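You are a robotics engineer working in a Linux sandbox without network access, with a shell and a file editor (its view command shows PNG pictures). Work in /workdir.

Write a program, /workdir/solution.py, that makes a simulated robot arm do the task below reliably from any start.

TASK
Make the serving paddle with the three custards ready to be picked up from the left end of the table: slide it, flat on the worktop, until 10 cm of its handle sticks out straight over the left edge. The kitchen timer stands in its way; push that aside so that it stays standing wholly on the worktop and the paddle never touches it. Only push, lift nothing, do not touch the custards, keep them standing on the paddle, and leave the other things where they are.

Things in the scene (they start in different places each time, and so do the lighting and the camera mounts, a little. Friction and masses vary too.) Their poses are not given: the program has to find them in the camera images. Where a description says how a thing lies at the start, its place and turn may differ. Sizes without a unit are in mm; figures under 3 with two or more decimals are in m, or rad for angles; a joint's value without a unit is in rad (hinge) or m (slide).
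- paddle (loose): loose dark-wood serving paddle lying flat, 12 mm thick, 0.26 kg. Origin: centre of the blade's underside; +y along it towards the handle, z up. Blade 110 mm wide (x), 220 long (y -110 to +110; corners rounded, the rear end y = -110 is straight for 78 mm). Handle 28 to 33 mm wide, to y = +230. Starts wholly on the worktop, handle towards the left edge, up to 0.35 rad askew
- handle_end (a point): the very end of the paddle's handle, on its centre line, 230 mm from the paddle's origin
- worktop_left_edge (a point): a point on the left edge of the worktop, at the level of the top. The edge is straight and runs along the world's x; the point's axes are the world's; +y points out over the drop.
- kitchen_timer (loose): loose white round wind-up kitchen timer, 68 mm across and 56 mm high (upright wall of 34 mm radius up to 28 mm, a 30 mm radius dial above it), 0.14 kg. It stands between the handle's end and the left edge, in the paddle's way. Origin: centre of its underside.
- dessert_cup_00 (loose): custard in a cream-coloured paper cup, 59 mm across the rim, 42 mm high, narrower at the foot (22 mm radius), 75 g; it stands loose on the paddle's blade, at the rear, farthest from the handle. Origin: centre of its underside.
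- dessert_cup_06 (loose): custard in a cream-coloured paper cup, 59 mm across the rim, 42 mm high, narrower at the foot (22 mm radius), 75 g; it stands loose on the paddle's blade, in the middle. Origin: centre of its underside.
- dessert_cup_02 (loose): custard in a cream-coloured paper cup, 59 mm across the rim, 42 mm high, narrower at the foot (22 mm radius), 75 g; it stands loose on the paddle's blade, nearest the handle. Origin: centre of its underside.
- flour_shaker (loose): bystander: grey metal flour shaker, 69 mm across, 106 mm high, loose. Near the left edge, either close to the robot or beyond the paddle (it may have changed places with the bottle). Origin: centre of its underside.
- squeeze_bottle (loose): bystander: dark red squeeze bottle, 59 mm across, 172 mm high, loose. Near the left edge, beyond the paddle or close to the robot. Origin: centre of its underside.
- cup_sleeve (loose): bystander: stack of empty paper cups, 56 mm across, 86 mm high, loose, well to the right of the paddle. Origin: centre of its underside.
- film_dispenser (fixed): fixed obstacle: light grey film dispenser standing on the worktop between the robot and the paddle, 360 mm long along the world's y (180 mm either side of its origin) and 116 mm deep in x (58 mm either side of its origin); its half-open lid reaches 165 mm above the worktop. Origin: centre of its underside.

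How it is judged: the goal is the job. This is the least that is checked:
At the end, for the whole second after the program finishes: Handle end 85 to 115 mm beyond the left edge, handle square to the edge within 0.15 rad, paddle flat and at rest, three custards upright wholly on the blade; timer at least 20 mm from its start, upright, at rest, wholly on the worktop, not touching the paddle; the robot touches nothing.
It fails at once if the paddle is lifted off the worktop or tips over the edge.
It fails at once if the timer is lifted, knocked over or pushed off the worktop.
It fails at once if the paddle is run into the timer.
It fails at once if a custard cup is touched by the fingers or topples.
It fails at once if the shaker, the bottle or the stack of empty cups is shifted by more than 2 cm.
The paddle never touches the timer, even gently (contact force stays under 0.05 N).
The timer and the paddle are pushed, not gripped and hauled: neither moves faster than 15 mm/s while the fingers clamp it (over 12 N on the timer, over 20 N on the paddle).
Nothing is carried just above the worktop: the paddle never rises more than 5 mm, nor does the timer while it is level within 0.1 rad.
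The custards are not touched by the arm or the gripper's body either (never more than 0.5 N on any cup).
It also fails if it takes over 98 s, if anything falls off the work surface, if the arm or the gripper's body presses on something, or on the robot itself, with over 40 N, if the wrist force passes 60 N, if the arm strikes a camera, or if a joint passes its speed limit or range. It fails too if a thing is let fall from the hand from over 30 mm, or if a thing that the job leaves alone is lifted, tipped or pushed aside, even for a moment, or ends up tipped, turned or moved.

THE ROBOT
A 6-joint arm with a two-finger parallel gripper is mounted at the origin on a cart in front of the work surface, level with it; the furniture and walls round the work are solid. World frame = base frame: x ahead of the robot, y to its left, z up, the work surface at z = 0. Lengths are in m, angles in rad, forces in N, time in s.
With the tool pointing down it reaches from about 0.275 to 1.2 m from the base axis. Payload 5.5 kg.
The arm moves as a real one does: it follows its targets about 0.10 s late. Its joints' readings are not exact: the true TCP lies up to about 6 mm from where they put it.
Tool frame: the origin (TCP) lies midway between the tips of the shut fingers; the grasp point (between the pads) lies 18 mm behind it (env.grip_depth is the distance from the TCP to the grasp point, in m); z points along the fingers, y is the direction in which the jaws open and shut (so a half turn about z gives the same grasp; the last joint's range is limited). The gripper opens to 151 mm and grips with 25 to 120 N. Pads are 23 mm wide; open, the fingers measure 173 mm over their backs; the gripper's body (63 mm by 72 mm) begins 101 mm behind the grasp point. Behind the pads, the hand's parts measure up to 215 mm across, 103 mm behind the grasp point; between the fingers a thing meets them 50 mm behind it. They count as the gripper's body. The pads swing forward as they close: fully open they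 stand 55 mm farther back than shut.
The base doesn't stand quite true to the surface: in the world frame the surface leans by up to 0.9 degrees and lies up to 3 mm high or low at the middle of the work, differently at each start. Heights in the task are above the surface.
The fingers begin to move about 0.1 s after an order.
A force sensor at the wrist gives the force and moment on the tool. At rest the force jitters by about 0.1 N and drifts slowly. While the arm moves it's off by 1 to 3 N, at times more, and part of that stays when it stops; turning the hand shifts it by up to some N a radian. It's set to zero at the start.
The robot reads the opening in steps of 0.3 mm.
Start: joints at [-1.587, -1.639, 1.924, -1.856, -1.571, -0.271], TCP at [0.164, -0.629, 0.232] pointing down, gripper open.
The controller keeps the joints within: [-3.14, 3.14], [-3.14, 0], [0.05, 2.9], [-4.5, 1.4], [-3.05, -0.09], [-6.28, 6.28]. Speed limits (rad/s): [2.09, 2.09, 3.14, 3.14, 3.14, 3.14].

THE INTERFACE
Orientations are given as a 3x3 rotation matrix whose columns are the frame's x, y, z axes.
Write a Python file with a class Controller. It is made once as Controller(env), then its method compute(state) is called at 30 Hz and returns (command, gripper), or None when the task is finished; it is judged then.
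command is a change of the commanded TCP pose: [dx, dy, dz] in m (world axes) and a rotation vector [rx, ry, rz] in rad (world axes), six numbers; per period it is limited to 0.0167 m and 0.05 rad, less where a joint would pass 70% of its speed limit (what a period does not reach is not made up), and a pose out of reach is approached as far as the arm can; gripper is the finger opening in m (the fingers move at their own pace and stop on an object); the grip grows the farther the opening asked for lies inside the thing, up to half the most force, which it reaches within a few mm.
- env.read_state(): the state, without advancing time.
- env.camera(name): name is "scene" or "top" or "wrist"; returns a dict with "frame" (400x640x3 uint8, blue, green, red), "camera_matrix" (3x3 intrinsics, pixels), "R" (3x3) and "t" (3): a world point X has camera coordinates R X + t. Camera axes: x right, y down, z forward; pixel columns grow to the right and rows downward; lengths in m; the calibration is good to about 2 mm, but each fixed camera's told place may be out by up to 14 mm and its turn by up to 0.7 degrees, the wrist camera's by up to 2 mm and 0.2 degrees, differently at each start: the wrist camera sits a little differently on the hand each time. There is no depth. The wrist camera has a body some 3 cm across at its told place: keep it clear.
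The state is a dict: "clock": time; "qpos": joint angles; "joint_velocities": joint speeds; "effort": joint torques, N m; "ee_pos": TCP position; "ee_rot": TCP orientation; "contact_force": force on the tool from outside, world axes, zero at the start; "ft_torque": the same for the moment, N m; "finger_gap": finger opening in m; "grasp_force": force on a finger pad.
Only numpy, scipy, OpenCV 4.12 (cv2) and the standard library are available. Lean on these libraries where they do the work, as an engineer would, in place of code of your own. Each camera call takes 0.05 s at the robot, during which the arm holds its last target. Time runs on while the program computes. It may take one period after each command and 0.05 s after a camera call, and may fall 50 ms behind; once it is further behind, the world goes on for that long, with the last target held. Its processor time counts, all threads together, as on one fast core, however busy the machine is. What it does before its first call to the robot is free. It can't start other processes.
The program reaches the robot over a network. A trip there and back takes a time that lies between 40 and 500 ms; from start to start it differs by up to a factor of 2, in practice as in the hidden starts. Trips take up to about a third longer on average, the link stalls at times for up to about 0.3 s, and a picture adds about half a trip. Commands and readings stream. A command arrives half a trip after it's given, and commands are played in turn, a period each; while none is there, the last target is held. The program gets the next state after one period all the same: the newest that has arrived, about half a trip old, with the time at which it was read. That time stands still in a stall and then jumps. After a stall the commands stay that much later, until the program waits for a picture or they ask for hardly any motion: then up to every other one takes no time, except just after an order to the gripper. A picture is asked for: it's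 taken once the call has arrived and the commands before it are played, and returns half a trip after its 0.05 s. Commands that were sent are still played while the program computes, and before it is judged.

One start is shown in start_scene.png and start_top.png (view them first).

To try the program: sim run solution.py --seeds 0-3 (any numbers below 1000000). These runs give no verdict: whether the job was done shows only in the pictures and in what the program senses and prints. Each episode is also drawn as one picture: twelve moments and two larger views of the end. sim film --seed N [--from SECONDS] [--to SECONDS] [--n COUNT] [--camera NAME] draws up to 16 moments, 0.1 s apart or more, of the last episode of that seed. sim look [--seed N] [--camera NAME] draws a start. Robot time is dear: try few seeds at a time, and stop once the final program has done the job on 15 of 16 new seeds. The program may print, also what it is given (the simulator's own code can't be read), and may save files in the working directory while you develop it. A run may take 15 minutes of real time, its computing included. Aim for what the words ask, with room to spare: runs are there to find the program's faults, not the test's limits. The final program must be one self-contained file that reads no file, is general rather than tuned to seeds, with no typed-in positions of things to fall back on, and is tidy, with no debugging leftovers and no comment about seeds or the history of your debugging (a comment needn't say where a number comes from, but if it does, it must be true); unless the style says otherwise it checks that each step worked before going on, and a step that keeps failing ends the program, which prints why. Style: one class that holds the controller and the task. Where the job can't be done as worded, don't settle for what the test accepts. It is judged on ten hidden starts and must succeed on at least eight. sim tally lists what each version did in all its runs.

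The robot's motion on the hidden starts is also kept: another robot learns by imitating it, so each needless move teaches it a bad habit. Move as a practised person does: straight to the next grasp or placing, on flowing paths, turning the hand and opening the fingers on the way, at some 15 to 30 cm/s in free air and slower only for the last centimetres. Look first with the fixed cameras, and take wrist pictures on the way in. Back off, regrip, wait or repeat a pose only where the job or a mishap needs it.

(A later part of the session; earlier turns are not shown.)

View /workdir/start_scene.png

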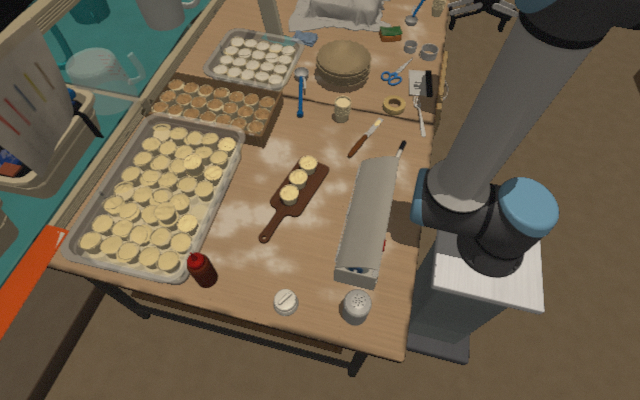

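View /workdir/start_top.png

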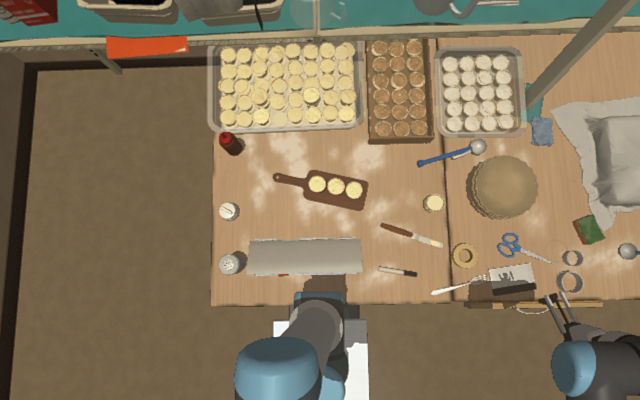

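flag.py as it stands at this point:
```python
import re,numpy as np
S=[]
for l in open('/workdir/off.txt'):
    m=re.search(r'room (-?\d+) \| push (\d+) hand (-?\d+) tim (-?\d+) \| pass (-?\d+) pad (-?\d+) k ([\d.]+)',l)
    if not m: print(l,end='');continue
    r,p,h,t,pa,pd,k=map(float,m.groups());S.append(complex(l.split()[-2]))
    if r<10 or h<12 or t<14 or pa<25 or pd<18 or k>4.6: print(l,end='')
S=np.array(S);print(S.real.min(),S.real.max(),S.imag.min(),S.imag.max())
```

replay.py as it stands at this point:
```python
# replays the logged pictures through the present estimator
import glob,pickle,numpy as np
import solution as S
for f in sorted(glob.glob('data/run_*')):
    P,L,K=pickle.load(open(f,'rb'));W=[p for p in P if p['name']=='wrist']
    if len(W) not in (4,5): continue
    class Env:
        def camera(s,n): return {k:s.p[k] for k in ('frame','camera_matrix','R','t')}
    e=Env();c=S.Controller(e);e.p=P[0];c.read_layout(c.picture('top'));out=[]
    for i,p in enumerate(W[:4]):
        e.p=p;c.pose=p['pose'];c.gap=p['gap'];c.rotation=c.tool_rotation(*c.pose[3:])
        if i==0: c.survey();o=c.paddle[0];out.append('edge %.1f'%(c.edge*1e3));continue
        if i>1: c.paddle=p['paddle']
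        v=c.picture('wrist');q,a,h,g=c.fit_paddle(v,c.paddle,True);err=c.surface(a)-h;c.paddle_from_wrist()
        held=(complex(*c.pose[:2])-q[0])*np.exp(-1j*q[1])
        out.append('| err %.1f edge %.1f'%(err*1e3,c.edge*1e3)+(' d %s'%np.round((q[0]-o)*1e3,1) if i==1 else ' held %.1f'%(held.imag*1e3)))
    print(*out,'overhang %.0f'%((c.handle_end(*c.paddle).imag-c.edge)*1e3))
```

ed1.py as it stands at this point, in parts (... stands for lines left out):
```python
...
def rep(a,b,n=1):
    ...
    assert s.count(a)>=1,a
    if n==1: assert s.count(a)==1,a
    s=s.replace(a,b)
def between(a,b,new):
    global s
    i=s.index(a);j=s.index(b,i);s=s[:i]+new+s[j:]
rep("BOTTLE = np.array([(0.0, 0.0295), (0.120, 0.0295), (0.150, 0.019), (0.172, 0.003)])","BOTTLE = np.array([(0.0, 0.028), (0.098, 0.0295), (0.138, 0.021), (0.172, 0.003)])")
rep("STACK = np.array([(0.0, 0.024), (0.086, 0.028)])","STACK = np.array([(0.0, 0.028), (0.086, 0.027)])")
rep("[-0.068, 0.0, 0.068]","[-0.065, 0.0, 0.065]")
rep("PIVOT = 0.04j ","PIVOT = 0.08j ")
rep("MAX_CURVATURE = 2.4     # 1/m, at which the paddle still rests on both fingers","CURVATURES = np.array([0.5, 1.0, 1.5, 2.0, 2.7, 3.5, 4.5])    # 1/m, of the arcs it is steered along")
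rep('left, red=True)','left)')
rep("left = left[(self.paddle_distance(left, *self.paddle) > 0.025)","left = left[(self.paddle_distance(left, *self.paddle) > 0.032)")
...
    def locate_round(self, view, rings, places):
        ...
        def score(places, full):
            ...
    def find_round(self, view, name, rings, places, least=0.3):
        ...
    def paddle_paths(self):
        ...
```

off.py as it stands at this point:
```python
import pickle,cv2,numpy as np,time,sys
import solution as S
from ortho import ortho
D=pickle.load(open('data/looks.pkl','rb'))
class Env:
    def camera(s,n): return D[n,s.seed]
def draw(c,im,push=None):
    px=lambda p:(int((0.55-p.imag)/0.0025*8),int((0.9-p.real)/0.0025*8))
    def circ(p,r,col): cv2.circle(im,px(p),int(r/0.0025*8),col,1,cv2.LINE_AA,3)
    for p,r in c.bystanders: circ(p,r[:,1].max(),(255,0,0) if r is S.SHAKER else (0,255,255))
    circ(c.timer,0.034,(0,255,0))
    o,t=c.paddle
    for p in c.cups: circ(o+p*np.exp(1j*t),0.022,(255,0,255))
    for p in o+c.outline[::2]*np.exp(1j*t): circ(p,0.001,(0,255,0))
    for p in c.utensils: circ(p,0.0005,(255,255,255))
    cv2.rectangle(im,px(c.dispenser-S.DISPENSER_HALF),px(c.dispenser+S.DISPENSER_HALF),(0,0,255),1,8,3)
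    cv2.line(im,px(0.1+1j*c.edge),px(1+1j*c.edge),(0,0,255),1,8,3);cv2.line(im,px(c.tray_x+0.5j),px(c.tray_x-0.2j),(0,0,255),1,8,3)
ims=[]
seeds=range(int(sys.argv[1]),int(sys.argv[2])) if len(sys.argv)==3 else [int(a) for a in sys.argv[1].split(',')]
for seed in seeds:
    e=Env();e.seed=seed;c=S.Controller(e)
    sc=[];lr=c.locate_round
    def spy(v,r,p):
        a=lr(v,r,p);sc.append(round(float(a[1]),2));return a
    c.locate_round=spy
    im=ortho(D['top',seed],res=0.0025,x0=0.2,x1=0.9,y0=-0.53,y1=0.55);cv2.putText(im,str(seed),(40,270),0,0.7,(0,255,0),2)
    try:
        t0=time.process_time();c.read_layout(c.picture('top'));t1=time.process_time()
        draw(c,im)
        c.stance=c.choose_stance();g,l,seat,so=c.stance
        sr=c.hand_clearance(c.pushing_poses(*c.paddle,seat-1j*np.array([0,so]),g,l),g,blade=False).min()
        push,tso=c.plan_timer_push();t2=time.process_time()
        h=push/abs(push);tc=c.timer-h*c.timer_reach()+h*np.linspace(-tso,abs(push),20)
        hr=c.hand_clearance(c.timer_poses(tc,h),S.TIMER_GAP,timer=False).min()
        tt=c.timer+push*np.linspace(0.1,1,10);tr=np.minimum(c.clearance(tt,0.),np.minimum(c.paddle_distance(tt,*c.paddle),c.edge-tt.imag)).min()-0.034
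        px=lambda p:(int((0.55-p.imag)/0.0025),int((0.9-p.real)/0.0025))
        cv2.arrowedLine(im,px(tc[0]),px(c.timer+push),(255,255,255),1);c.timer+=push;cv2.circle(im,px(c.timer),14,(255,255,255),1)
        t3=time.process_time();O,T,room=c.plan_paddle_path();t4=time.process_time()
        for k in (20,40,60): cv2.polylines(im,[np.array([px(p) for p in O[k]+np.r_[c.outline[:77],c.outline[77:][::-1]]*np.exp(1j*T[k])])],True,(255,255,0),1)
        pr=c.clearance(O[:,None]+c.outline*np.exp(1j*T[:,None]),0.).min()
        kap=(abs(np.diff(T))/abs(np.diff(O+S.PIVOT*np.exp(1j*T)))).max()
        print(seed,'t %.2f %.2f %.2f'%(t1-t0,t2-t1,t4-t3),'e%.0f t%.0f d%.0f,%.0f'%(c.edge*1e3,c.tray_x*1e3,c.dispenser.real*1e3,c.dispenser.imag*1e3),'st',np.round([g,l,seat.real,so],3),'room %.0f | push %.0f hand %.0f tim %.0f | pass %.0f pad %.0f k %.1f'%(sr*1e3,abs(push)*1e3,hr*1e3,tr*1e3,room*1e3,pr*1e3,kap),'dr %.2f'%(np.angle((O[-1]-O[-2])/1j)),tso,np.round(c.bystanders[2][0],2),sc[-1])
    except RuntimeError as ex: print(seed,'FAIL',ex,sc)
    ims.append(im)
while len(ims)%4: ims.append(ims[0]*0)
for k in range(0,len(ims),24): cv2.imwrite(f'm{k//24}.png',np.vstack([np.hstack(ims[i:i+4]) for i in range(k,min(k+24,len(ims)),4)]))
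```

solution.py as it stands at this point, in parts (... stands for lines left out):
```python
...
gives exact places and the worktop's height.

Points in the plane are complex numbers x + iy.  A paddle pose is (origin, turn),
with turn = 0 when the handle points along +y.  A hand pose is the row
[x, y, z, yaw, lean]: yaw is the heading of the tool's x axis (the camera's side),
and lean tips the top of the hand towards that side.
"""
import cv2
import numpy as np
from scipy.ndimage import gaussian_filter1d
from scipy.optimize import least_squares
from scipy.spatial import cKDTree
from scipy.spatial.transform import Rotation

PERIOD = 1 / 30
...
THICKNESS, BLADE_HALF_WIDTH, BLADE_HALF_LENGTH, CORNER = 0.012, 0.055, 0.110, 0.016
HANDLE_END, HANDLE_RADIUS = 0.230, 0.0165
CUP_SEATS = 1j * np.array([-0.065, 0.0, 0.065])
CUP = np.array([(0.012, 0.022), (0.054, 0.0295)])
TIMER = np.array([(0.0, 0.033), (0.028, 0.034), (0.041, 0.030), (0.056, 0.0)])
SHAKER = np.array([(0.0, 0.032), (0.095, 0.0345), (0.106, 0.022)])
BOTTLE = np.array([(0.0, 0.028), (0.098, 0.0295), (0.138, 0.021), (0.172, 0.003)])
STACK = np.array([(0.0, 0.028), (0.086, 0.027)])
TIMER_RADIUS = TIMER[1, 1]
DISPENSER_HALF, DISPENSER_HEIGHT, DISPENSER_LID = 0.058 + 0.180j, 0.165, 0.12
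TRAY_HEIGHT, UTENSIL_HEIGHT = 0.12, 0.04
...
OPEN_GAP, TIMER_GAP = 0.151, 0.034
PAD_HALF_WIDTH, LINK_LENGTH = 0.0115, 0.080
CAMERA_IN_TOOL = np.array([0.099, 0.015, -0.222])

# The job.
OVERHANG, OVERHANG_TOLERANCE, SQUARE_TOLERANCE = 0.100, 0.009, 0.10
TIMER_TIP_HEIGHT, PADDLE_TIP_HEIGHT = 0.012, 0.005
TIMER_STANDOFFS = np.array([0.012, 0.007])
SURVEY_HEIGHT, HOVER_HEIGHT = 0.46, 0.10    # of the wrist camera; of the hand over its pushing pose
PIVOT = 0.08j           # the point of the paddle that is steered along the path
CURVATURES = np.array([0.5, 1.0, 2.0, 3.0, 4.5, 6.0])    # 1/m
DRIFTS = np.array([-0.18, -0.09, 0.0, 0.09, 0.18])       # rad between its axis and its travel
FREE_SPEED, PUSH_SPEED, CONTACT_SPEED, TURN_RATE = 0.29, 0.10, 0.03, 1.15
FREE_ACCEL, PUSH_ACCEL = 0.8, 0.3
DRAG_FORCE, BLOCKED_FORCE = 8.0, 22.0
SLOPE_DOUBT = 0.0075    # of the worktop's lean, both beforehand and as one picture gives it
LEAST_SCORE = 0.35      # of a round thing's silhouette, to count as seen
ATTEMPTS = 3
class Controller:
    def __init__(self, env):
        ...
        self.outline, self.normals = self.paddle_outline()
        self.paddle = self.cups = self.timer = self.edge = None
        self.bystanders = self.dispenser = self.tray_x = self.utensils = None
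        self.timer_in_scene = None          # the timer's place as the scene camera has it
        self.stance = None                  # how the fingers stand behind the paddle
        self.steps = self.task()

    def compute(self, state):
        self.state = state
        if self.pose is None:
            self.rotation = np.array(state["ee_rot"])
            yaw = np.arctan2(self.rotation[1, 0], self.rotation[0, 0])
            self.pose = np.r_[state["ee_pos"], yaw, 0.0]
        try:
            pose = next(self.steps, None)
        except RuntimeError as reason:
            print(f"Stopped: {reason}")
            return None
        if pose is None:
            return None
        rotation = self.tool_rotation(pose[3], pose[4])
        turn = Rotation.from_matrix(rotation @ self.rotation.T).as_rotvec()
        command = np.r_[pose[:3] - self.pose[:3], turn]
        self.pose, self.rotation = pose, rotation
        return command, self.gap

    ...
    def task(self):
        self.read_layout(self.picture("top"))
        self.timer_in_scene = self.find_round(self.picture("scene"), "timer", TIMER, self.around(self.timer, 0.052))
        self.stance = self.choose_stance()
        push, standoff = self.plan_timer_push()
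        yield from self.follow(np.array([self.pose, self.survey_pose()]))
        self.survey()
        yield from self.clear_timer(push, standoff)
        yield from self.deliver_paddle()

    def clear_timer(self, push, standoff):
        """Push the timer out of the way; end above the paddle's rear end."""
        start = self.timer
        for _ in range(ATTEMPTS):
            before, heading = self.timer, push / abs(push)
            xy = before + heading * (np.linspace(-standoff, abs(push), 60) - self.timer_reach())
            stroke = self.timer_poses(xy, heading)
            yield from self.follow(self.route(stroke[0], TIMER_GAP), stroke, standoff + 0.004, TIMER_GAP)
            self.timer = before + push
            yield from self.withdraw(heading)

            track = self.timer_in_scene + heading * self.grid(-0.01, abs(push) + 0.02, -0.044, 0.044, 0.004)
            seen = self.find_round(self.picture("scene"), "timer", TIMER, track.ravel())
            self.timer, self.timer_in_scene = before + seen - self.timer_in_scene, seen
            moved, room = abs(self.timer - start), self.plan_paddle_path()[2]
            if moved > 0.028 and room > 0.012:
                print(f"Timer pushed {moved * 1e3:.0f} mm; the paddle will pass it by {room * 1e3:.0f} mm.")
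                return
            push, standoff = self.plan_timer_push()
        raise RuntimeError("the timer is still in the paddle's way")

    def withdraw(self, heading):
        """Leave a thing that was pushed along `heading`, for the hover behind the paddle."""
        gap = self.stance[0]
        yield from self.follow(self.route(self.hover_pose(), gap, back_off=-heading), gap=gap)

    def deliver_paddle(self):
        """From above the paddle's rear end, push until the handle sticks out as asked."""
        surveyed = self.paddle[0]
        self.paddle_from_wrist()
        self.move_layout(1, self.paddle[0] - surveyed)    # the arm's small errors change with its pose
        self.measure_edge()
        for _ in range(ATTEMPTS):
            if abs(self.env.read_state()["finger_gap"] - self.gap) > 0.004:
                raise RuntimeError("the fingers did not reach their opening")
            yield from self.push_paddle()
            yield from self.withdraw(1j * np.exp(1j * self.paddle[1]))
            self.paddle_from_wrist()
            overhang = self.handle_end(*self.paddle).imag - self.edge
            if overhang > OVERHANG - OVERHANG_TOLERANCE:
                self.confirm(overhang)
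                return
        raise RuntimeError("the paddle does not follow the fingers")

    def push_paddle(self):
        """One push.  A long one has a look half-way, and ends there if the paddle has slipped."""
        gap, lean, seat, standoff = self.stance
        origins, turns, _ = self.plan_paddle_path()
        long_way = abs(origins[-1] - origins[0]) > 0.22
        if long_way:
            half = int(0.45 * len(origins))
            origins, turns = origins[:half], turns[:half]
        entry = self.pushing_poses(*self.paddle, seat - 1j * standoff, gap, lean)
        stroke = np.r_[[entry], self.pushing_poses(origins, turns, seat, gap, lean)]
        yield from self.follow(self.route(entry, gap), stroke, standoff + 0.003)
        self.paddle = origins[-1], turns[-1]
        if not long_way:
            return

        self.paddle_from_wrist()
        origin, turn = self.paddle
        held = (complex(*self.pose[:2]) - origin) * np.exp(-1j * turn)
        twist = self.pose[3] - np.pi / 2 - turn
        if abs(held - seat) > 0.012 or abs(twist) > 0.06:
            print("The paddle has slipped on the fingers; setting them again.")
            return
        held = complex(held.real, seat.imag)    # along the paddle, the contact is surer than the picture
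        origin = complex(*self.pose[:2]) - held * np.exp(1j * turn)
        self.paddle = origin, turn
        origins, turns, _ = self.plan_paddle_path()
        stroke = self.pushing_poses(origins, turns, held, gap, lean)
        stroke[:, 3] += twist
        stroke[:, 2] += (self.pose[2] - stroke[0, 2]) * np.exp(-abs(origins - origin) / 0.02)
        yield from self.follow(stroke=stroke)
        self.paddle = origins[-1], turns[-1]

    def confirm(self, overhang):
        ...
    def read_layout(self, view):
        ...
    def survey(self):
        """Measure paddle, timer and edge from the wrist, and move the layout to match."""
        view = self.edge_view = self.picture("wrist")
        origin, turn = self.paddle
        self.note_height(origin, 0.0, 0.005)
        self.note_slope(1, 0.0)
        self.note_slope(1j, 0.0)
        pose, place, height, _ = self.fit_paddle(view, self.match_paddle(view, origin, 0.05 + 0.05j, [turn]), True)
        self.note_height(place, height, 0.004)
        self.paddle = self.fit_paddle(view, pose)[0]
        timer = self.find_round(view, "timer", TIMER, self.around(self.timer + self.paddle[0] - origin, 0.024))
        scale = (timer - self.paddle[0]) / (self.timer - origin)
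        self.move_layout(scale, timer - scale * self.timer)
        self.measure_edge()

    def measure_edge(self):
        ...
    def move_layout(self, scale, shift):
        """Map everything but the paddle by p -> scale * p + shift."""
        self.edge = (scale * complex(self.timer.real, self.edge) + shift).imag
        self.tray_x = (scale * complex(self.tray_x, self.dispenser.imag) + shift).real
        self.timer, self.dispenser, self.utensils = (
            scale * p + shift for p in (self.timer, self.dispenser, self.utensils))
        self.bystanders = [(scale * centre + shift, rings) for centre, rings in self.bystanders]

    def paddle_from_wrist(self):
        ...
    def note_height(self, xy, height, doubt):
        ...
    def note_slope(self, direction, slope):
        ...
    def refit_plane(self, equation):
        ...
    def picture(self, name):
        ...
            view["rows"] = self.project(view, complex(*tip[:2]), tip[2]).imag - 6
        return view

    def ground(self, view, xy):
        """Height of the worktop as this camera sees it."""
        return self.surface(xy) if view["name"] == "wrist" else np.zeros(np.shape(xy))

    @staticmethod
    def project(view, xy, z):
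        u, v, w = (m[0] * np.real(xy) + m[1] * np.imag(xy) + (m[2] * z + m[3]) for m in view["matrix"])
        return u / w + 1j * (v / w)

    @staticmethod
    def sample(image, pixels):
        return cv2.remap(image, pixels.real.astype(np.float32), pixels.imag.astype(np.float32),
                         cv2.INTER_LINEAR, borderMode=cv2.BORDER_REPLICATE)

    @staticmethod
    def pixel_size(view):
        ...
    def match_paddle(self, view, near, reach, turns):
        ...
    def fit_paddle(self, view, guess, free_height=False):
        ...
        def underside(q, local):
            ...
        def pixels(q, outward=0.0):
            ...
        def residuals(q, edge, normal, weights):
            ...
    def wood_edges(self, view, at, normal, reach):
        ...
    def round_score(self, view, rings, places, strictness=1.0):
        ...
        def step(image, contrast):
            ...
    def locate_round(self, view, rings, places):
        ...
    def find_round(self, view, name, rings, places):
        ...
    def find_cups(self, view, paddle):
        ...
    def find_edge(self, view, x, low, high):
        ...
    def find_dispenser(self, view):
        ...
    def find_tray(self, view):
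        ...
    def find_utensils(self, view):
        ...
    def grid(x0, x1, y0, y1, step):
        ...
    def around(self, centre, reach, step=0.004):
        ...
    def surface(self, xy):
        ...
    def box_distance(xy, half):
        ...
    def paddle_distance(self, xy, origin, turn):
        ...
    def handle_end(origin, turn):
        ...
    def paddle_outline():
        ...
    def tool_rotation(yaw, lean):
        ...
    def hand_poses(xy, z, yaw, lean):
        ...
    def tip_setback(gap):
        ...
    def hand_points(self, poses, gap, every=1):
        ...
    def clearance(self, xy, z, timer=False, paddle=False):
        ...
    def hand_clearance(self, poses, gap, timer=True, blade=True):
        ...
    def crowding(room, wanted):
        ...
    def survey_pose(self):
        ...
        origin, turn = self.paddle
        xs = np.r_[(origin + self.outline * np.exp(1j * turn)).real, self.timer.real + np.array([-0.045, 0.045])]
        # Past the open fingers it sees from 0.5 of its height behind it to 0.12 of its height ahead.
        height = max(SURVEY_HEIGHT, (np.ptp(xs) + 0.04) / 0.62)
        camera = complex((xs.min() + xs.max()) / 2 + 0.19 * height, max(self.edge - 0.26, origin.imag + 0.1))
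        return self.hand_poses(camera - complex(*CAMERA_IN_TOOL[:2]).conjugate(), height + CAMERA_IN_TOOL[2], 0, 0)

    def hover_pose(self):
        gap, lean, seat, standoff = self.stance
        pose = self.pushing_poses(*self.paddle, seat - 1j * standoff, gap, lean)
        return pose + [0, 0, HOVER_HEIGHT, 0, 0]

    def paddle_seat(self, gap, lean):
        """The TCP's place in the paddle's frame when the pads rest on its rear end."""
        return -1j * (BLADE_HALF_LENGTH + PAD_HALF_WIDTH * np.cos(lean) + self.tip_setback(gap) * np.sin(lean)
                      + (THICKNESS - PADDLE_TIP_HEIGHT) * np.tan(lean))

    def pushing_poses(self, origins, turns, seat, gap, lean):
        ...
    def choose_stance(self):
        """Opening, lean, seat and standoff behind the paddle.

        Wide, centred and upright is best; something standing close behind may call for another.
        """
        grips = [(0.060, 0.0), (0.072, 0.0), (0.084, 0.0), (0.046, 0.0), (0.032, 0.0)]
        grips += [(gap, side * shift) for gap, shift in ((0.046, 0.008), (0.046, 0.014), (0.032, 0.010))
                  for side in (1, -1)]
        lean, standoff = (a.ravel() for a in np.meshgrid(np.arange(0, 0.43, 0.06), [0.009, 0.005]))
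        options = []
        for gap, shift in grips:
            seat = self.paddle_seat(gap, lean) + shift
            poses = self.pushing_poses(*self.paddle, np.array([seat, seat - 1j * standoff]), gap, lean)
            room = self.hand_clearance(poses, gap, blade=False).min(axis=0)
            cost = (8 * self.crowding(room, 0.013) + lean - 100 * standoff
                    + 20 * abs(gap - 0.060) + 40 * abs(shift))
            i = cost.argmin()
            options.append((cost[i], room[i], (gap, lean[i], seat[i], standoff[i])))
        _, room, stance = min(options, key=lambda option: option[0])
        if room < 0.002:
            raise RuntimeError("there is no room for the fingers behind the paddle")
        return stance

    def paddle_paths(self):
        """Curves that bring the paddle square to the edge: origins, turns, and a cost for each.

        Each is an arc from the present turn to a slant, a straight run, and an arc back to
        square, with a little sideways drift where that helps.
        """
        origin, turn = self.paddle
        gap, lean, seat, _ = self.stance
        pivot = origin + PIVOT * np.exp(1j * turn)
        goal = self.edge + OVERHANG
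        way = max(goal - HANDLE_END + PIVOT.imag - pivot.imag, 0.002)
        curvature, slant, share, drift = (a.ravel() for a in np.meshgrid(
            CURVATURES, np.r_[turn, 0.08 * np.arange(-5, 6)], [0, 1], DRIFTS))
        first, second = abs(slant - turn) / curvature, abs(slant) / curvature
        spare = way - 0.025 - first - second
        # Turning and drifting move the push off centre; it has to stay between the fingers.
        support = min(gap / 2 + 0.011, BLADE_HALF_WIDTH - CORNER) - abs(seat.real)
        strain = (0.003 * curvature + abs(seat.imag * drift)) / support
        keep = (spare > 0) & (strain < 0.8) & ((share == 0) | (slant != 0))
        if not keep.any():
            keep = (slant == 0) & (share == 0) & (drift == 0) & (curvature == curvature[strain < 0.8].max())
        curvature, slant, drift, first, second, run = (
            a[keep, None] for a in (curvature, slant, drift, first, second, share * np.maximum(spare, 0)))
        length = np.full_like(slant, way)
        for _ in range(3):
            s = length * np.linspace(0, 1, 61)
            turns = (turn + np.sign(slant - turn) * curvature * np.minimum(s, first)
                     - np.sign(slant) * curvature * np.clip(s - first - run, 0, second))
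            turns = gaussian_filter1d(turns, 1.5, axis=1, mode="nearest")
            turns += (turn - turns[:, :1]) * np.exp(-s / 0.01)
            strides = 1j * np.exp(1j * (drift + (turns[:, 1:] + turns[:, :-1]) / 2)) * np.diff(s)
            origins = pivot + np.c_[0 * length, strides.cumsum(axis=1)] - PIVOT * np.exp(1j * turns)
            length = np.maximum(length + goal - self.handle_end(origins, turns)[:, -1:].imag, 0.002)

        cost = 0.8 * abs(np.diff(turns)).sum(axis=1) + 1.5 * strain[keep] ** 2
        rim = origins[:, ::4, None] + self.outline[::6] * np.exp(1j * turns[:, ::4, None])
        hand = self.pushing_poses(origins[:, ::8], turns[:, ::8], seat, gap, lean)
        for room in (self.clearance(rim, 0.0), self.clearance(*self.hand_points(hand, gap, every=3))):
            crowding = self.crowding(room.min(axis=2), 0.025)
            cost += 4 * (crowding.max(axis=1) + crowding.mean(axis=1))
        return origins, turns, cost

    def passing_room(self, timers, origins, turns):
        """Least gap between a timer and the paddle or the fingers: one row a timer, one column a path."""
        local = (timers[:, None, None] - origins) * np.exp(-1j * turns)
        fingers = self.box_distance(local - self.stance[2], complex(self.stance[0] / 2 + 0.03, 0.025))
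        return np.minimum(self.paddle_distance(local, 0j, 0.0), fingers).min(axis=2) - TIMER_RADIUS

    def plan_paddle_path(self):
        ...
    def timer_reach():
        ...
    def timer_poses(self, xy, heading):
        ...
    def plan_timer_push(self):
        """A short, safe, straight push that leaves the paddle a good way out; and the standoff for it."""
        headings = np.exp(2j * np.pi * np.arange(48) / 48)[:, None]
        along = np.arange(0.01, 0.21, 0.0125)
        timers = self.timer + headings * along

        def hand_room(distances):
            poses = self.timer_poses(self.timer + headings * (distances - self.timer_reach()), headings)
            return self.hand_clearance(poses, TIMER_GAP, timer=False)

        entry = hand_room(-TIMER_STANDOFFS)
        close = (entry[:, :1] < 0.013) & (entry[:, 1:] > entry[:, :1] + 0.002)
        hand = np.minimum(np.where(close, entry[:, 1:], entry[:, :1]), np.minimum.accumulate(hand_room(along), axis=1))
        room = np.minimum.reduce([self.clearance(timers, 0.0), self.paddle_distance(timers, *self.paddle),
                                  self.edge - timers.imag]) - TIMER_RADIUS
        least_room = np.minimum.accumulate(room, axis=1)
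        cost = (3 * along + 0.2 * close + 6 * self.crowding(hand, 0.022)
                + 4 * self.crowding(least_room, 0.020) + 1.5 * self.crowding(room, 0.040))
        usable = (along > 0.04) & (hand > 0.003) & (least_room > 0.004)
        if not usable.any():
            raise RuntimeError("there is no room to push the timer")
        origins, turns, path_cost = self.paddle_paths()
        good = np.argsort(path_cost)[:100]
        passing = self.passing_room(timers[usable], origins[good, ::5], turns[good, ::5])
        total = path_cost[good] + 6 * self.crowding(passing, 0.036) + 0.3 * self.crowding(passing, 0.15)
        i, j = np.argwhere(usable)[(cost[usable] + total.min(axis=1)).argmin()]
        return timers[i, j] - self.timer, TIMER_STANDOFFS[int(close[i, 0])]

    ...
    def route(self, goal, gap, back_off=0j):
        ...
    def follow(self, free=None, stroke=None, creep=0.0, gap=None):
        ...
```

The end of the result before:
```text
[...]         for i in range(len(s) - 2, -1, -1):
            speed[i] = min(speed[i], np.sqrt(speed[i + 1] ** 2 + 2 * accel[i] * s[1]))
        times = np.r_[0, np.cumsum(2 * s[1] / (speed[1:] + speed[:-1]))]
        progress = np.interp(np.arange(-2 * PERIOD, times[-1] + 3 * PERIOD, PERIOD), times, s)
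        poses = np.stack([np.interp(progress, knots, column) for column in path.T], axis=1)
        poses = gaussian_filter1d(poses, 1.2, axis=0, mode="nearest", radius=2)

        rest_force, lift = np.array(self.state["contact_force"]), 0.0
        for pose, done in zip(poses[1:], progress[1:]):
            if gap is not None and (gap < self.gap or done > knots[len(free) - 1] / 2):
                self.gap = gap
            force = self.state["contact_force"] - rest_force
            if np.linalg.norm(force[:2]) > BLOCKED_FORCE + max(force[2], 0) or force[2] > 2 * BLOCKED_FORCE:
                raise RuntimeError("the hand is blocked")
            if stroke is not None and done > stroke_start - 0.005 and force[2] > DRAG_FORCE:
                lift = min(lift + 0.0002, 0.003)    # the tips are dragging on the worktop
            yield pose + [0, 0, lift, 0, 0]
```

```bash
cd /workdir; cat > ed9.py <<'E'
exec(open('ed1.py').read().split('rep("BOTTLE')[0])
rep("import cv2\n","from types import SimpleNamespace\n\nimport cv2\n")
rep("TIMER_STANDOFFS = np.array([0.012, 0.007])\n","TIMER_STANDOFFS = np.array([0.012, 0.007])\nTIMER_SKEWS = np.array([0.0, -0.28, 0.28])               # rad between the hand's facing and its travel\n")
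rep("        push, standoff = self.plan_timer_push()\n        yield","        push = self.plan_timer_push()\n        yield")
rep("self.clear_timer(push, standoff)","self.clear_timer(push)")
between("    def clear_timer","            seen = self.find_round",'''    def clear_timer(self, push):
        """Push the timer out of the way; end above the paddle's rear end."""
        start = self.timer
        for _ in range(ATTEMPTS):
            before = self.timer
            centres = before + np.array([-push.facing * push.standoff, 0, push.heading * push.length])
            stroke = self.timer_poses(centres, push.facing)
            yield from self.follow(self.route(stroke[0], TIMER_GAP), stroke, push.standoff + 0.004, TIMER_GAP)
            self.timer = centres[-1]
            yield from self.withdraw(push.facing)

            track = self.timer_in_scene + push.heading * self.grid(-0.01, push.length + 0.02, -0.044, 0.044, 0.004)
''')
rep("            push, standoff = self.plan_timer_push()","            push = self.plan_timer_push()")
rep('''    def withdraw(self, heading):
        """Leave a thing that was pushed along `heading`, for the hover behind the paddle."""
        gap = self.stance[0]
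        yield from self.follow(self.route(self.hover_pose(), gap, back_off=-heading), gap=gap)
''','''    def withdraw(self, facing):
        """Leave the thing in front of the fingers, for the hover behind the paddle."""
        gap = self.stance.gap
        yield from self.follow(self.route(self.hover_pose(), gap, back_off=-facing), gap=gap)
''')
between("    @staticmethod\n    def timer_reach","        room = np.minimum.reduce",'''    def timer_poses(self, centres, facing):
        """Hand poses that hold a timer at these centres between the pads' edges.

        Of the two hand turns that do so, the one nearer to that for the paddle is used.
        """
        xy = centres - facing * (PAD_HALF_WIDTH + np.sqrt(TIMER_RADIUS ** 2 - (TIMER_GAP / 2) ** 2))
        yaw = (np.angle(facing) + np.pi / 4) % np.pi - np.pi / 4
        return self.hand_poses(xy, self.surface(xy) + TIMER_TIP_HEIGHT - self.tip_setback(TIMER_GAP), yaw, 0.0)

    def plan_timer_push(self):
        """A short, safe, straight push that leaves the paddle a good way out."""
        headings = np.exp(2j * np.pi * np.arange(48) / 48)[:, None]
        facings = headings * np.exp(1j * TIMER_SKEWS)[:, None, None]
        along = np.arange(0.01, 0.21, 0.0125)
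        timers = self.timer + headings * along

        def hand_room(centres):
            return self.hand_clearance(self.timer_poses(centres, facings), TIMER_GAP, timer=False)

        usual, short = np.split(hand_room(self.timer - facings * TIMER_STANDOFFS), 2, axis=-1)
        close = (usual < 0.013) & (short > usual + 0.002)
        hand = np.minimum(np.where(close, short, usual), np.minimum.accumulate(hand_room(timers), axis=-1))
        hand_cost = 6 * self.crowding(hand, 0.022) + 0.2 * close + abs(TIMER_SKEWS)[:, None, None]
        hand_cost[hand < 0.003] = np.inf
''')
between("        cost = (3 * along","        if not usable.any()",'''        cost = (3 * along + hand_cost.min(axis=0)
                + 4 * self.crowding(least_room, 0.020) + 1.5 * self.crowding(room, 0.040))
        usable = (along > 0.04) & np.isfinite(cost) & (least_room > 0.004)
''')
rep('''        return timers[i, j] - self.timer, TIMER_STANDOFFS[int(close[i, 0])]
''','''        skew = hand_cost[:, i, j].argmin()
        return SimpleNamespace(heading=headings[i, 0], length=along[j], facing=facings[skew, i, 0],
                               standoff=TIMER_STANDOFFS[int(close[skew, i, 0])])
''')
# the stance as a record
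rep("(gap, lean[i], seat[i], standoff[i])))","SimpleNamespace(gap=gap, lean=lean[i], seat=seat[i], standoff=standoff[i])))")
rep("options.append((cost[i], room[i], SimpleNamespace(gap=gap, lean=lean[i], seat=seat[i], standoff=standoff[i])))","stance = SimpleNamespace(gap=gap, lean=lean[i], seat=seat[i], standoff=standoff[i])\n            options.append((cost[i], room[i], stance))")
rep("local - self.stance[2], complex(self.stance[0] / 2","local - self.stance.seat, complex(self.stance.gap / 2")
rep("        gap, lean, seat, _ = self.stance\n","        gap, lean, seat = self.stance.gap, self.stance.lean, self.stance.seat\n")
between("    def hover_pose","    def paddle_seat",'''    def entry_pose(self):
        """The hand lowered behind the paddle, just short of touching it."""
        stance = self.stance
        return self.pushing_poses(*self.paddle, stance.seat - 1j * stance.standoff, stance.gap, stance.lean)

    def hover_pose(self):
        return self.entry_pose() + [0, 0, HOVER_HEIGHT, 0, 0]

''')
rep("        gap, lean, seat, standoff = self.stance\n","        gap, lean, seat = self.stance.gap, self.stance.lean, self.stance.seat\n")
rep("        entry = self.pushing_poses(*self.paddle, seat - 1j * standoff, gap, lean)\n","        entry = self.entry_pose()\n")
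rep("stroke, standoff + 0.003)","stroke, self.stance.standoff + 0.003)")
rep('''        self.move_layout(1, self.paddle[0] - surveyed)    # the arm's small errors change with its pose
        self.measure_edge()
''','''        self.move_layout(1, self.paddle[0] - surveyed)    # the arm's small errors change with its pose
''')
rep('''        self.edge = (scale * complex(self.timer.real, self.edge) + shift).imag
''','')
rep('''"""Map everything but the paddle by p -> scale * p + shift."""''','''"""Map the timer and the obstacles by p -> scale * p + shift."""''')
rep('''        self.move_layout(scale, timer - scale * self.timer)
''','''        self.edge += (timer - self.timer).imag
        self.move_layout(scale, timer - scale * self.timer)
''')
open('solution.py','w').write(s)
s=open('off.py').read()
rep("g,l,seat,so=c.stance","g,l,seat,so=vars(c.stance).values()")
rep("push,tso=c.plan_timer_push()","pl=c.plan_timer_push();push=pl.heading*pl.length;tso=pl.standoff")
rep("h=push/abs(push);tc=c.timer-h*c.timer_reach()+h*np.linspace(-tso,abs(push),20)","h=pl.facing;tc=np.r_[c.timer-h*tso,c.timer+push*np.linspace(0,1,20)]")
rep("tso,np.round(c.by","tso,'skew%.1f'%np.angle(h/pl.heading),np.round(c.by")
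open('off.py','w').write(s)
s=open('mkdev.py').read()
between("    def clear_timer","    def compute",'''    def clear_timer(s,push):
        print('  stance',np.round(list(vars(s.stance).values()),3),'push',np.round(list(vars(push).values()),3))
        goal=s.timer+push.heading*push.length
        yield from super().clear_timer(push)
        print('  timer miss',np.round((s.timer-goal)*1e3,1))
''')
open('mkdev.py','w').write(s)
E
python3 ed9.py; OMP_NUM_THREADS=1 python3 off.py 0 120 > off.txt; python3 flag.py | cut -c1-170; grep -c 'skew-\?0.3' off.txt; python3 replay.py | awk '{print $NF}' | xargs; awk 'length>120' solution.py; python3 mkdev.py; sim run run.py --seeds 101,36 | grep -v drawn; python3 chk.py 2; sed -n 236,520p solution.py
```

```text
3 t 0.15 0.09 0.02 e393 t810 d364,58 st [0.032 0.3   0.    0.005] room 6 | push 97 hand 23 tim 38 | pass 39 pad 27 k 0.5 dr 0.00 0.012 skew0.0 (0.56-0.38j) 0.89
4 t 0.12 0.09 0.03 e394 t812 d363,56 st [0.06  0.    0.    0.009] room 20 | push 48 hand 76 tim 26 | pass 46 pad 30 k 4.7 dr 0.00 0.012 skew-0.0 (0.53-0.41j) 0.94
12 t 0.11 0.08 0.03 e395 t810 d361,57 st [0.06  0.    0.    0.009] room 21 | push 197 hand 9 tim 50 | pass 36 pad 23 k 3.1 dr 0.00 0.012 skew0.3 (0.55-0.36j) 0.87
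46 t 0.17 0.08 0.01 e395 t808 d365,57 st [0.046 0.3   0.014 0.005] room 6 | push 110 hand 29 tim 38 | pass 40 pad 17 k 0.5 dr 0.00 0.012 skew0.0 (0.56-0.41j) 0.85
55 t 0.13 0.09 0.05 e394 t810 d361,56 st [0.084 0.    0.    0.005] room 8 | push 48 hand 61 tim 22 | pass 51 pad 27 k 1.0 dr -0.00 0.012 skew-0.0 (0.57-0.38j) 0.93
63 t 0.10 0.10 0.04 e387 t808 d362,58 st [0.06  0.    0.    0.009] room 21 | push 122 hand 28 tim 37 | pass 34 pad 25 k 4.7 dr 0.09 0.012 skew0.0 (0.62-0.35j) 0.77
70 t 0.11 0.09 0.04 e390 t811 d356,58 st [0.06  0.    0.    0.009] room 22 | push 72 hand 20 tim 28 | pass 39 pad 17 k 2.0 dr -0.09 0.012 skew0.3 (0.57-0.41j) 0.78
72 t 0.10 0.11 0.03 e392 t813 d361,57 st [0.06  0.    0.    0.009] room 20 | push 148 hand 38 tim 37 | pass 33 pad 23 k 4.7 dr 0.00 0.012 skew-0.0 (0.53-0.41j) 0.82
84 t 0.08 0.06 0.02 e390 t811 d362,55 st [0.06  0.    0.    0.009] room 22 | push 72 hand 11 tim 28 | pass 27 pad 57 k 3.2 dr 0.09 0.012 skew0.0 (0.55-0.36j) 0.82
92 t 0.13 0.09 0.01 e393 t809 d363,58 st [0.032 0.06  0.01  0.009] room 11 | push 72 hand 43 tim 38 | pass 36 pad 10 k 1.0 dr 0.00 0.012 skew0.0 (0.54-0.41j) 0.94
101 t 0.12 0.05 0.01 e392 t812 d360,57 st [0.032 0.24  0.01  0.005] room 5 | push 97 hand 13 tim 22 | pass 36 pad 19 k 0.5 dr -0.00 0.012 skew0.3 (0.57-0.4j) 0.88
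0.48 0.63 -0.46 -0.35
20
103 99 100 93 89 101 99 82 95 95 105 101
            shaker = self.find_round(view, "shaker", SHAKER, left[(left.real < front) & (left.imag > self.dispenser.imag + 0.1)])
seed 101: ran (21.24 s, 0.13 s of it while the program computed)
  peaks (forces smoothed over 0.04 s; joint_speed as a share of its limit): {'wrist_N': 4.07, 'joint_speed': 0.37}
  printed:
      t=3.8 o=(0.613,-0.242) turn 0.077 | vs guess (3.0,-3.7) 0.009 | h 5.9 (pred 0.0) slope 0.0186 | held (-41.9,371.0) twist -1.648 edge 0.3701
      stance [0.032+0.j    0.24 +0.j    0.01 -0.123j 0.005+0.j   ] push [ 0.   +1.j     0.097+0.j    -0.276+0.961j  0.012+0.j   ]
    Timer pushed 97 mm; the paddle will pass it by 29 mm.
      timer miss (2-0.5j)
      t=10.9 o=(0.606,-0.245) turn 0.077 | vs guess (-6.5,-2.1) -0.003 | h 4.3 (pred 3.5) slope -0.0047 | held (17.0,-126.6) twist 0.003 edge 0.3782
      t=15.1 o=(0.602,-0.031) turn -0.016 | vs guess (0.4,0.3) 0.006 | h 2.2 (pred 3.8) slope -0.0061 | held (8.9,-123.6) twist -0.006 edge 0.3788
      t=19.4 o=(0.607,0.251) turn 0.001 | vs guess (-0.6,0.4) 0.001 | h 0.9 (pred 0.6) slope 0.0082 | held (10.5,-128.6) twist -0.001 edge 0.3805
    Handle 100 mm over the edge (scene camera: 101 mm), +0.001 rad from square.
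    Done.
seed 36: ran (20.08 s, 0.22 s of it while the program computed)
  peaks (forces smoothed over 0.04 s; joint_speed as a share of its limit): {'wrist_N': 4.15, 'joint_speed': 0.42}
  printed:
      t=4.0 o=(0.671,-0.178) turn -0.052 | vs guess (-1.0,2.2) 0.013 | h 8.9 (pred 0.0) slope 0.0302 | held (-114.7,298.3) twist -1.518 edge 0.3713
      stance [0.06 +0.j    0.   +0.j    0.   -0.122j 0.009+0.j   ] push [-0.866+0.5j    0.048+0.j    -0.97 +0.241j  0.012+0.j   ]
    Timer pushed 44 mm; the paddle will pass it by 101 mm.
      timer miss (2.3-2.2j)
      t=10.0 o=(0.665,-0.178) turn -0.053 | vs guess (-6.0,-1.0) 0.001 | h 3.9 (pred 5.4) slope -0.0020 | held (5.8,-129.2) twist -0.001 edge 0.3791
      t=14.0 o=(0.654,0.010) turn 0.080 | vs guess (0.4,2.0) 0.000 | h 2.7 (pred 4.0) slope -0.0048 | held (-0.6,-123.4) twist -0.000 edge 0.3797
      t=18.1 o=(0.611,0.254) turn 0.001 | vs guess (-0.5,2.6) 0.001 | h 2.6 (pred 2.0) slope -0.0016 | held (0.3,-133.1) twist -0.001 edge 0.3810
    Handle 104 mm over the edge (scene camera: 103 mm), +0.001 rad from square.
    Done.
2 run
moved mm ['0.5(0.67)', '0.0(0.89)', '2.5(0.86)', 'TOP overhang 101 turn 0.053'] cups shift [1.5 4.4 2.3] [0.92 0.82 0.96] Fz -1.5..4.5 Fxy 4.9
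moved mm ['0.0(0.96)', '0.0(0.89)', '0.5(0.92)', 'TOP overhang 99 turn -0.012'] cups shift [7.2 1.  2.4] [0.79 0.99 1.  ] Fz -2.8..4.5 Fxy 2.7
        self.utensils = self.find_utensils(view)

    def survey(self):
        """Measure paddle, timer and edge from the wrist, and move the layout to match."""
        view = self.edge_view = self.picture("wrist")
        origin, turn = self.paddle
        self.note_height(origin, 0.0, 0.005)
        self.note_slope(1, 0.0)
        self.note_slope(1j, 0.0)
        pose, place, height, _ = self.fit_paddle(view, self.match_paddle(view, origin, 0.05 + 0.05j, [turn]), True)
        self.note_height(place, height, 0.004)
        self.paddle = self.fit_paddle(view, pose)[0]
        timer = self.find_round(view, "timer", TIMER, self.around(self.timer + self.paddle[0] - origin, 0.024))
        scale = (timer - self.paddle[0]) / (self.timer - origin)
        self.edge += (timer - self.timer).imag
        self.move_layout(scale, timer - scale * self.timer)
        self.measure_edge()

    def measure_edge(self):
        """Read the edge off the survey picture; this gains as the worktop's height gets better known."""
        self.edge = self.find_edge(self.edge_view, self.paddle[0].real, self.edge - 0.02, self.edge + 0.02)

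    def move_layout(self, scale, shift):
        """Map the timer and the obstacles by p -> scale * p + shift."""
        self.tray_x = (scale * complex(self.tray_x, self.dispenser.imag) + shift).real
        self.timer, self.dispenser, self.utensils = (
            scale * p + shift for p in (self.timer, self.dispenser, self.utensils))
        self.bystanders = [(scale * centre + shift, rings) for centre, rings in self.bystanders]

    def paddle_from_wrist(self):
        """Measure the paddle from close by.  Its apparent size gives the worktop's height."""
        view = self.picture("wrist")
        self.paddle, place, height, slope = self.fit_paddle(view, self.paddle, True)
        self.note_height(place, height, 0.01 * view["centre"][2] ** 2)
        self.note_slope(1j * np.exp(1j * self.paddle[1]), slope)
        self.measure_edge()

    def note_height(self, xy, height, doubt):
        self.refit_plane(np.array([xy.real, xy.imag, 1, height]) / doubt)

    def note_slope(self, direction, slope):
        self.refit_plane(np.array([direction.real, direction.imag, 0, slope]) / SLOPE_DOUBT)

    def refit_plane(self, equation):
        self.plane_equations.append(equation)
        rows = np.array(self.plane_equations)
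        self.plane = np.linalg.lstsq(rows[:, :3], rows[:, 3], rcond=None)[0]

    def picture(self, name):
        """Take a picture and add what the finders use."""
        view = dict(self.env.camera(name), name=name)
        view["colour"] = view["frame"].astype(np.float32)
        blue, green, red = cv2.split(np.log(view["colour"] + 4))
        view["redness"] = red - 0.6 * green - 0.4 * blue    # hardly changed by shadows
        view["yellowness"] = green - blue                   # parts white and grey things from flour
        view["brightness"] = green
        view["bare wood"] = np.percentile(view["redness"][::4, ::4], 88)
        view["centre"] = -view["R"].T @ view["t"]
        view["matrix"] = view["camera_matrix"] @ np.c_[view["R"], view["t"]]
        view["rows"] = view["frame"].shape[0]
        if name == "wrist":
            tip = self.pose[:3] + self.rotation @ [PAD_HALF_WIDTH, 0, -self.tip_setback(self.gap)]
            view["rows"] = self.project(view, complex(*tip[:2]), tip[2]).imag - 6
        return view

    def ground(self, view, xy):
        """Height of the worktop as this camera sees it."""
        return self.surface(xy) if view["name"] == "wrist" else np.zeros(np.shape(xy))

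    @staticmethod
    def project(view, xy, z):
        u, v, w = (m[0] * np.real(xy) + m[1] * np.imag(xy) + (m[2] * z + m[3]) for m in view["matrix"])
        return u / w + 1j * (v / w)

    @staticmethod
    def sample(image, pixels):
        return cv2.remap(image, pixels.real.astype(np.float32), pixels.imag.astype(np.float32),
                         cv2.INTER_LINEAR, borderMode=cv2.BORDER_REPLICATE)

    @staticmethod
    def pixel_size(view):
        return view["centre"][2] / view["camera_matrix"][0, 0]

    def match_paddle(self, view, near, reach, turns):
        """Rough paddle pose: the best match of a dark red shape on a paler ground."""
        step, half = 0.004, 0.14 + 0.252j
        span = reach + half
        area = near + self.grid(-span.real, span.real, -span.imag, span.imag, step)
        pixels = self.project(view, area, self.ground(view, near) + THICKNESS)
        wood = self.sample(view["redness"] - 0.3 * view["brightness"], pixels)
        wood = np.clip(wood - np.median(wood), -0.1, 0.4)
        wood[pixels.imag > view["rows"]] = 0
        patch = self.grid(-half.real, half.real, -half.imag, half.imag, step)
        best = []
        for turn in turns:
            distance = self.paddle_distance(patch, 0j, turn)
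            template = (-np.sign(distance) * (abs(distance) < 0.012)).astype(np.float32)
            _, score, _, (column, row) = cv2.minMaxLoc(cv2.matchTemplate(wood, template, cv2.TM_CCORR))
            best.append((score, area[row, column] - patch[0, 0], turn))
        return max(best, key=lambda entry: entry[0])[1:]

    def fit_paddle(self, view, guess, free_height=False):
        """Fit the paddle's outline to the picture.

        Returns its pose, the middle of the part seen, and the worktop's height there and slope
        along the paddle.  These last are fitted too if `free_height` is set.
        """
        prior = np.array([guess[0].real, guess[0].imag, guess[1], 0.0, 0.0])
        doubt = np.array([0.05, 0.05, 0.3] + ([0.01, 0.02] if free_height else [1e-5, 1e-5]))

        def underside(q, local):
            xy = complex(q[0], q[1]) + local * np.exp(1j * q[2])
            return xy, self.ground(view, xy) + q[3] + q[4] * local.imag

        def pixels(q, outward=0.0):
            xy, z = underside(q, self.outline + outward * self.normals)
            spin = np.exp(1j * q[2])
            wall_seen = ((complex(*view["centre"][:2]) - xy) * np.conj(self.normals * spin)).real > 0
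            return self.project(view, xy, z + np.where(wall_seen, 0.001, THICKNESS - 0.001))

        def residuals(q, edge, normal, weights):
            return np.r_[weights * ((pixels(q) - edge) * np.conj(normal)).real, (q - prior) / doubt]

        q = prior
        for reach in (0.020, 0.009, 0.003, 0.0, 0.0):
            at = pixels(q)
            normal = pixels(q, 0.001) - at
            normal /= abs(normal)
            reach /= self.pixel_size(view)
            edge, found = self.wood_edges(view, at, normal, 2.5 + reach)
            if found.sum() < 25:
                raise RuntimeError(f"the {view['name']} camera does not show the paddle")
            for _ in range(2):
                miss = ((pixels(q) - edge) * np.conj(normal)).real
                weights = found / 0.25 / np.hypot(1, miss / (0.3 + reach / 4))
                q = least_squares(residuals, q, args=(edge, normal, weights), method="lm", x_scale=doubt).x
        if np.mean(abs(miss[found]) < 1) < 0.6:
            raise RuntimeError(f"the paddle's outline does not fit the {view['name']} camera's picture")
        middle = self.outline[found].mean()
        place, height = underside(q, middle)
        return (complex(q[0], q[1]), q[2]), place, height, underside(q, middle + 1j)[1] - height

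    def wood_edges(self, view, at, normal, reach):
        """Where, along each normal, the dark wood ends, and whether it was found."""
        offsets = np.arange(-reach - 1, reach + 1.01, 0.5)
        line = at[:, None] + normal[:, None] * offsets
        wood = self.sample(view["redness"], line) - 0.15 * self.sample(view["brightness"], line)
        drop = np.minimum(wood[:, :-4] - wood[:, 4:], 0.3) - 0.03 * abs(offsets[2:-2]) / reach
        edge = at + normal * offsets[2:-2][drop.argmax(axis=1)]
        offsets = np.arange(-2, 2.01, 0.5)
        for _ in range(2):
            level = self.sample(view["colour"], edge[:, None] + normal[:, None] * offsets).sum(axis=2)
            rise = np.maximum(np.diff(level), 1e-3) ** 2
            edge = edge + normal * (rise @ (offsets[1:] - 0.25)) / rise.sum(axis=1)
        inside = ((edge.real > 4) & (edge.real < view["frame"].shape[1] - 5)
                  & (edge.imag > 4) & (edge.imag < min(view["rows"] + 8, view["frame"].shape[0] - 5)))
        return edge, inside & (drop.max(axis=1) > 0.06) & (level[:, -1] - level[:, 0] > 15)

    def round_score(self, view, rings, places, strictness=1.0):
        """How well the picture shows, at each place, the silhouette of an upright round thing (at best 1)."""
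        below, height = complex(*view["centre"][:2]), view["centre"][2]
        base = float(self.ground(view, places.mean()))
        grow = (height - base) / (height - base - rings[:, 0])
        outward = np.exp(2j * np.pi * np.arange(24) / 24)
        offset = (places - below)[:, None]
        along = (offset * outward.conj()).real
        ring = np.argmax([g * (along + r) for g, r in zip(grow, rings[:, 1])], axis=0)
        rim = below + grow[ring] * (offset + rings[ring, 1] * outward)
        at = self.project(view, rim, base)
        across = self.project(view, rim + self.pixel_size(view) * outward, base) - at
        profile = [at + k * across for k in (-3.0, -1.2, 1.2, 3.0)]

        def step(image, contrast):
            deep, inner, outer, far = (self.sample(image, pixels) for pixels in profile)
            gradual = np.median([inner - deep, far - outer, 0 * far], axis=0)    # as at a patch of flour
            return np.tanh((outer - inner - 1.2 * gradual) / (contrast * strictness))

        if rings is BOTTLE:
            score = step(view["brightness"] - view["redness"], 0.7)
        elif rings is TIMER or rings is SHAKER:
            score = 0.65 * step(view["yellowness"], 0.05) + 0.35 * abs(step(view["brightness"], 0.15))
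            score *= self.sample(view["redness"], profile[2]) < view["bare wood"] + 0.12    # not the paddle's rim
        else:
            score = step(view["redness"], 0.07)
        return (score * (at.imag < view["rows"])).mean(axis=1)

    def locate_round(self, view, rings, places):
        """Best of the places for a round thing, refined, and its score."""
        best = places[self.round_score(view, rings, places).argmax()]
        fine = self.around(best, 0.005, 0.0005)
        best = fine[self.round_score(view, rings, fine, strictness=2.5).argmax()]
        return best, self.round_score(view, rings, np.array([best]))[0]

    def find_round(self, view, name, rings, places):
        best, score = self.locate_round(view, rings, places) if len(places) else (0j, -1)
        if score < LEAST_SCORE:
            raise RuntimeError(f"the {view['name']} camera does not show the {name}")
        return best

    def find_cups(self, view, paddle):
        """The custards' places in the paddle's frame, and how clearly each shows."""
        origin, spin = paddle[0], np.exp(1j * paddle[1])
        found = [self.locate_round(view, CUP, self.around(origin + seat * spin, 0.02, 0.003))
                 for seat in CUP_SEATS]
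        return np.array([(place - origin) / spin for place, _ in found]), [score for _, score in found]

    def find_edge(self, view, x, low, high):
        """y of the worktop's left edge at x: the long, straight, sharp drop in brightness."""
        area = self.grid(x - 0.2, x + 0.2, low, high, self.pixel_size(view) / 2)[:, ::6]
        pixels = self.project(view, area, self.ground(view, area))
        area = area[:, ((pixels.imag > 0) & (pixels.imag < view["rows"])).all(axis=0)]
        profiles = [np.zeros(1)]
        if area.shape[1] > 10:
            profiles = []
            for slant in np.linspace(-0.03, 0.03, 7):
                line = area + 1j * slant * (area.real - x)
                level = self.sample(view["brightness"], self.project(view, line, self.ground(view, line)))
                profiles.append(np.sqrt(np.mean(np.clip(level[:-4] - level[4:], 0, 0.6) ** 2, axis=1)))
        profile = max(profiles, key=np.max)
        if profile.max() < 0.08:
            raise RuntimeError(f"the {view['name']} camera does not show the left edge")
        if view["name"] == "scene":    # this camera also sees the table's frame beyond the edge
            profile[(profile > 0.6 * profile.max()).argmax() + 5:] = 0
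        return area[2 + gaussian_filter1d(profile, 1).argmax(), 0].imag

    def find_dispenser(self, view):
        """Centre of the grey rectangle between the robot and the paddle."""
        origin, step = self.paddle[0], 0.003
        area = self.grid(origin.real - 0.5, origin.real, self.edge - 0.8, self.edge, step)
        grey = -self.sample(view["redness"], self.project(view, area, DISPENSER_LID))
        grey = np.clip(grey - np.median(grey), 0, 0.15)
        half = DISPENSER_HALF + 0.012 + 0.012j
        patch = self.grid(-half.real, half.real, -half.imag, half.imag, step)
        distance = self.box_distance(patch, DISPENSER_HALF)
        template = np.where(distance < 0, 1, 0).astype(np.float32)
        _, score, _, (column, row) = cv2.minMaxLoc(cv2.matchTemplate(grey, template, cv2.TM_CCOEFF_NORMED))
        if score < 0.4:
            raise RuntimeError("the top camera does not show the film dispenser")
        return area[row, column] - patch[0, 0]

    def find_tray(self, view):
        """x at which the bare wood ends beyond the paddle."""
        x = self.paddle[0].real
        area = self.grid(x + 0.07, x + 0.45, self.edge - 0.45, self.edge - 0.03, 0.003)
        redness = np.percentile(self.sample(view["redness"], self.project(view, area, 0.0)), 80, axis=0)
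        covered = redness < redness[:10].mean() - 0.06
        return area[0, covered.argmax() if covered.any() else -1].real

    def find_utensils(self, view):
        """Points covered by the red or blue handles of things lying near the paddle."""
        origin = self.paddle[0]
        area = self.grid(origin.real - 0.25, origin.real + 0.25, origin.imag - 0.25, origin.imag + 0.1, 0.004)
        redness = self.sample(view["redness"], self.project(view, area, UTENSIL_HEIGHT / 2))
        redness -= np.median(redness)
        marked = ((redness > 0.14) | (redness < -0.5)) & (self.paddle_distance(area, *self.paddle) > 0.008)
        return area[cv2.morphologyEx(marked.astype(np.uint8), cv2.MORPH_OPEN, np.ones((2, 2))) > 0]

    # ------------------------------------------------------------------ geometry

    @staticmethod
    def grid(x0, x1, y0, y1, step):
        return np.arange(x0, x1 + step / 2, step) + 1j * np.arange(y0, y1 + step / 2, step)[:, None]

    def around(self, centre, reach, step=0.004):
        return centre + self.grid(-reach, reach, -reach, reach, step).ravel()

    def surface(self, xy):
        return self.plane[0] * np.real(xy) + self.plane[1] * np.imag(xy) + self.plane[2]

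    @staticmethod
    def box_distance(xy, half):
        x, y = abs(xy.real) - half.real, abs(xy.imag) - half.imag
        return np.hypot(np.maximum(x, 0), np.maximum(y, 0)) + np.minimum(np.maximum(x, y), 0)

    def paddle_distance(self, xy, origin, turn):
        local = (xy - origin) * np.exp(-1j * turn)
        blade = self.box_distance(local, complex(BLADE_HALF_WIDTH - CORNER, BLADE_HALF_LENGTH - CORNER))
        handle = abs(local - 1j * np.clip(local.imag, 0, HANDLE_END - HANDLE_RADIUS))
        return np.minimum(blade - CORNER, handle - HANDLE_RADIUS)

    @staticmethod
    def handle_end(origin, turn):
        return origin + 1j * HANDLE_END * np.exp(1j * turn)

    @staticmethod
```

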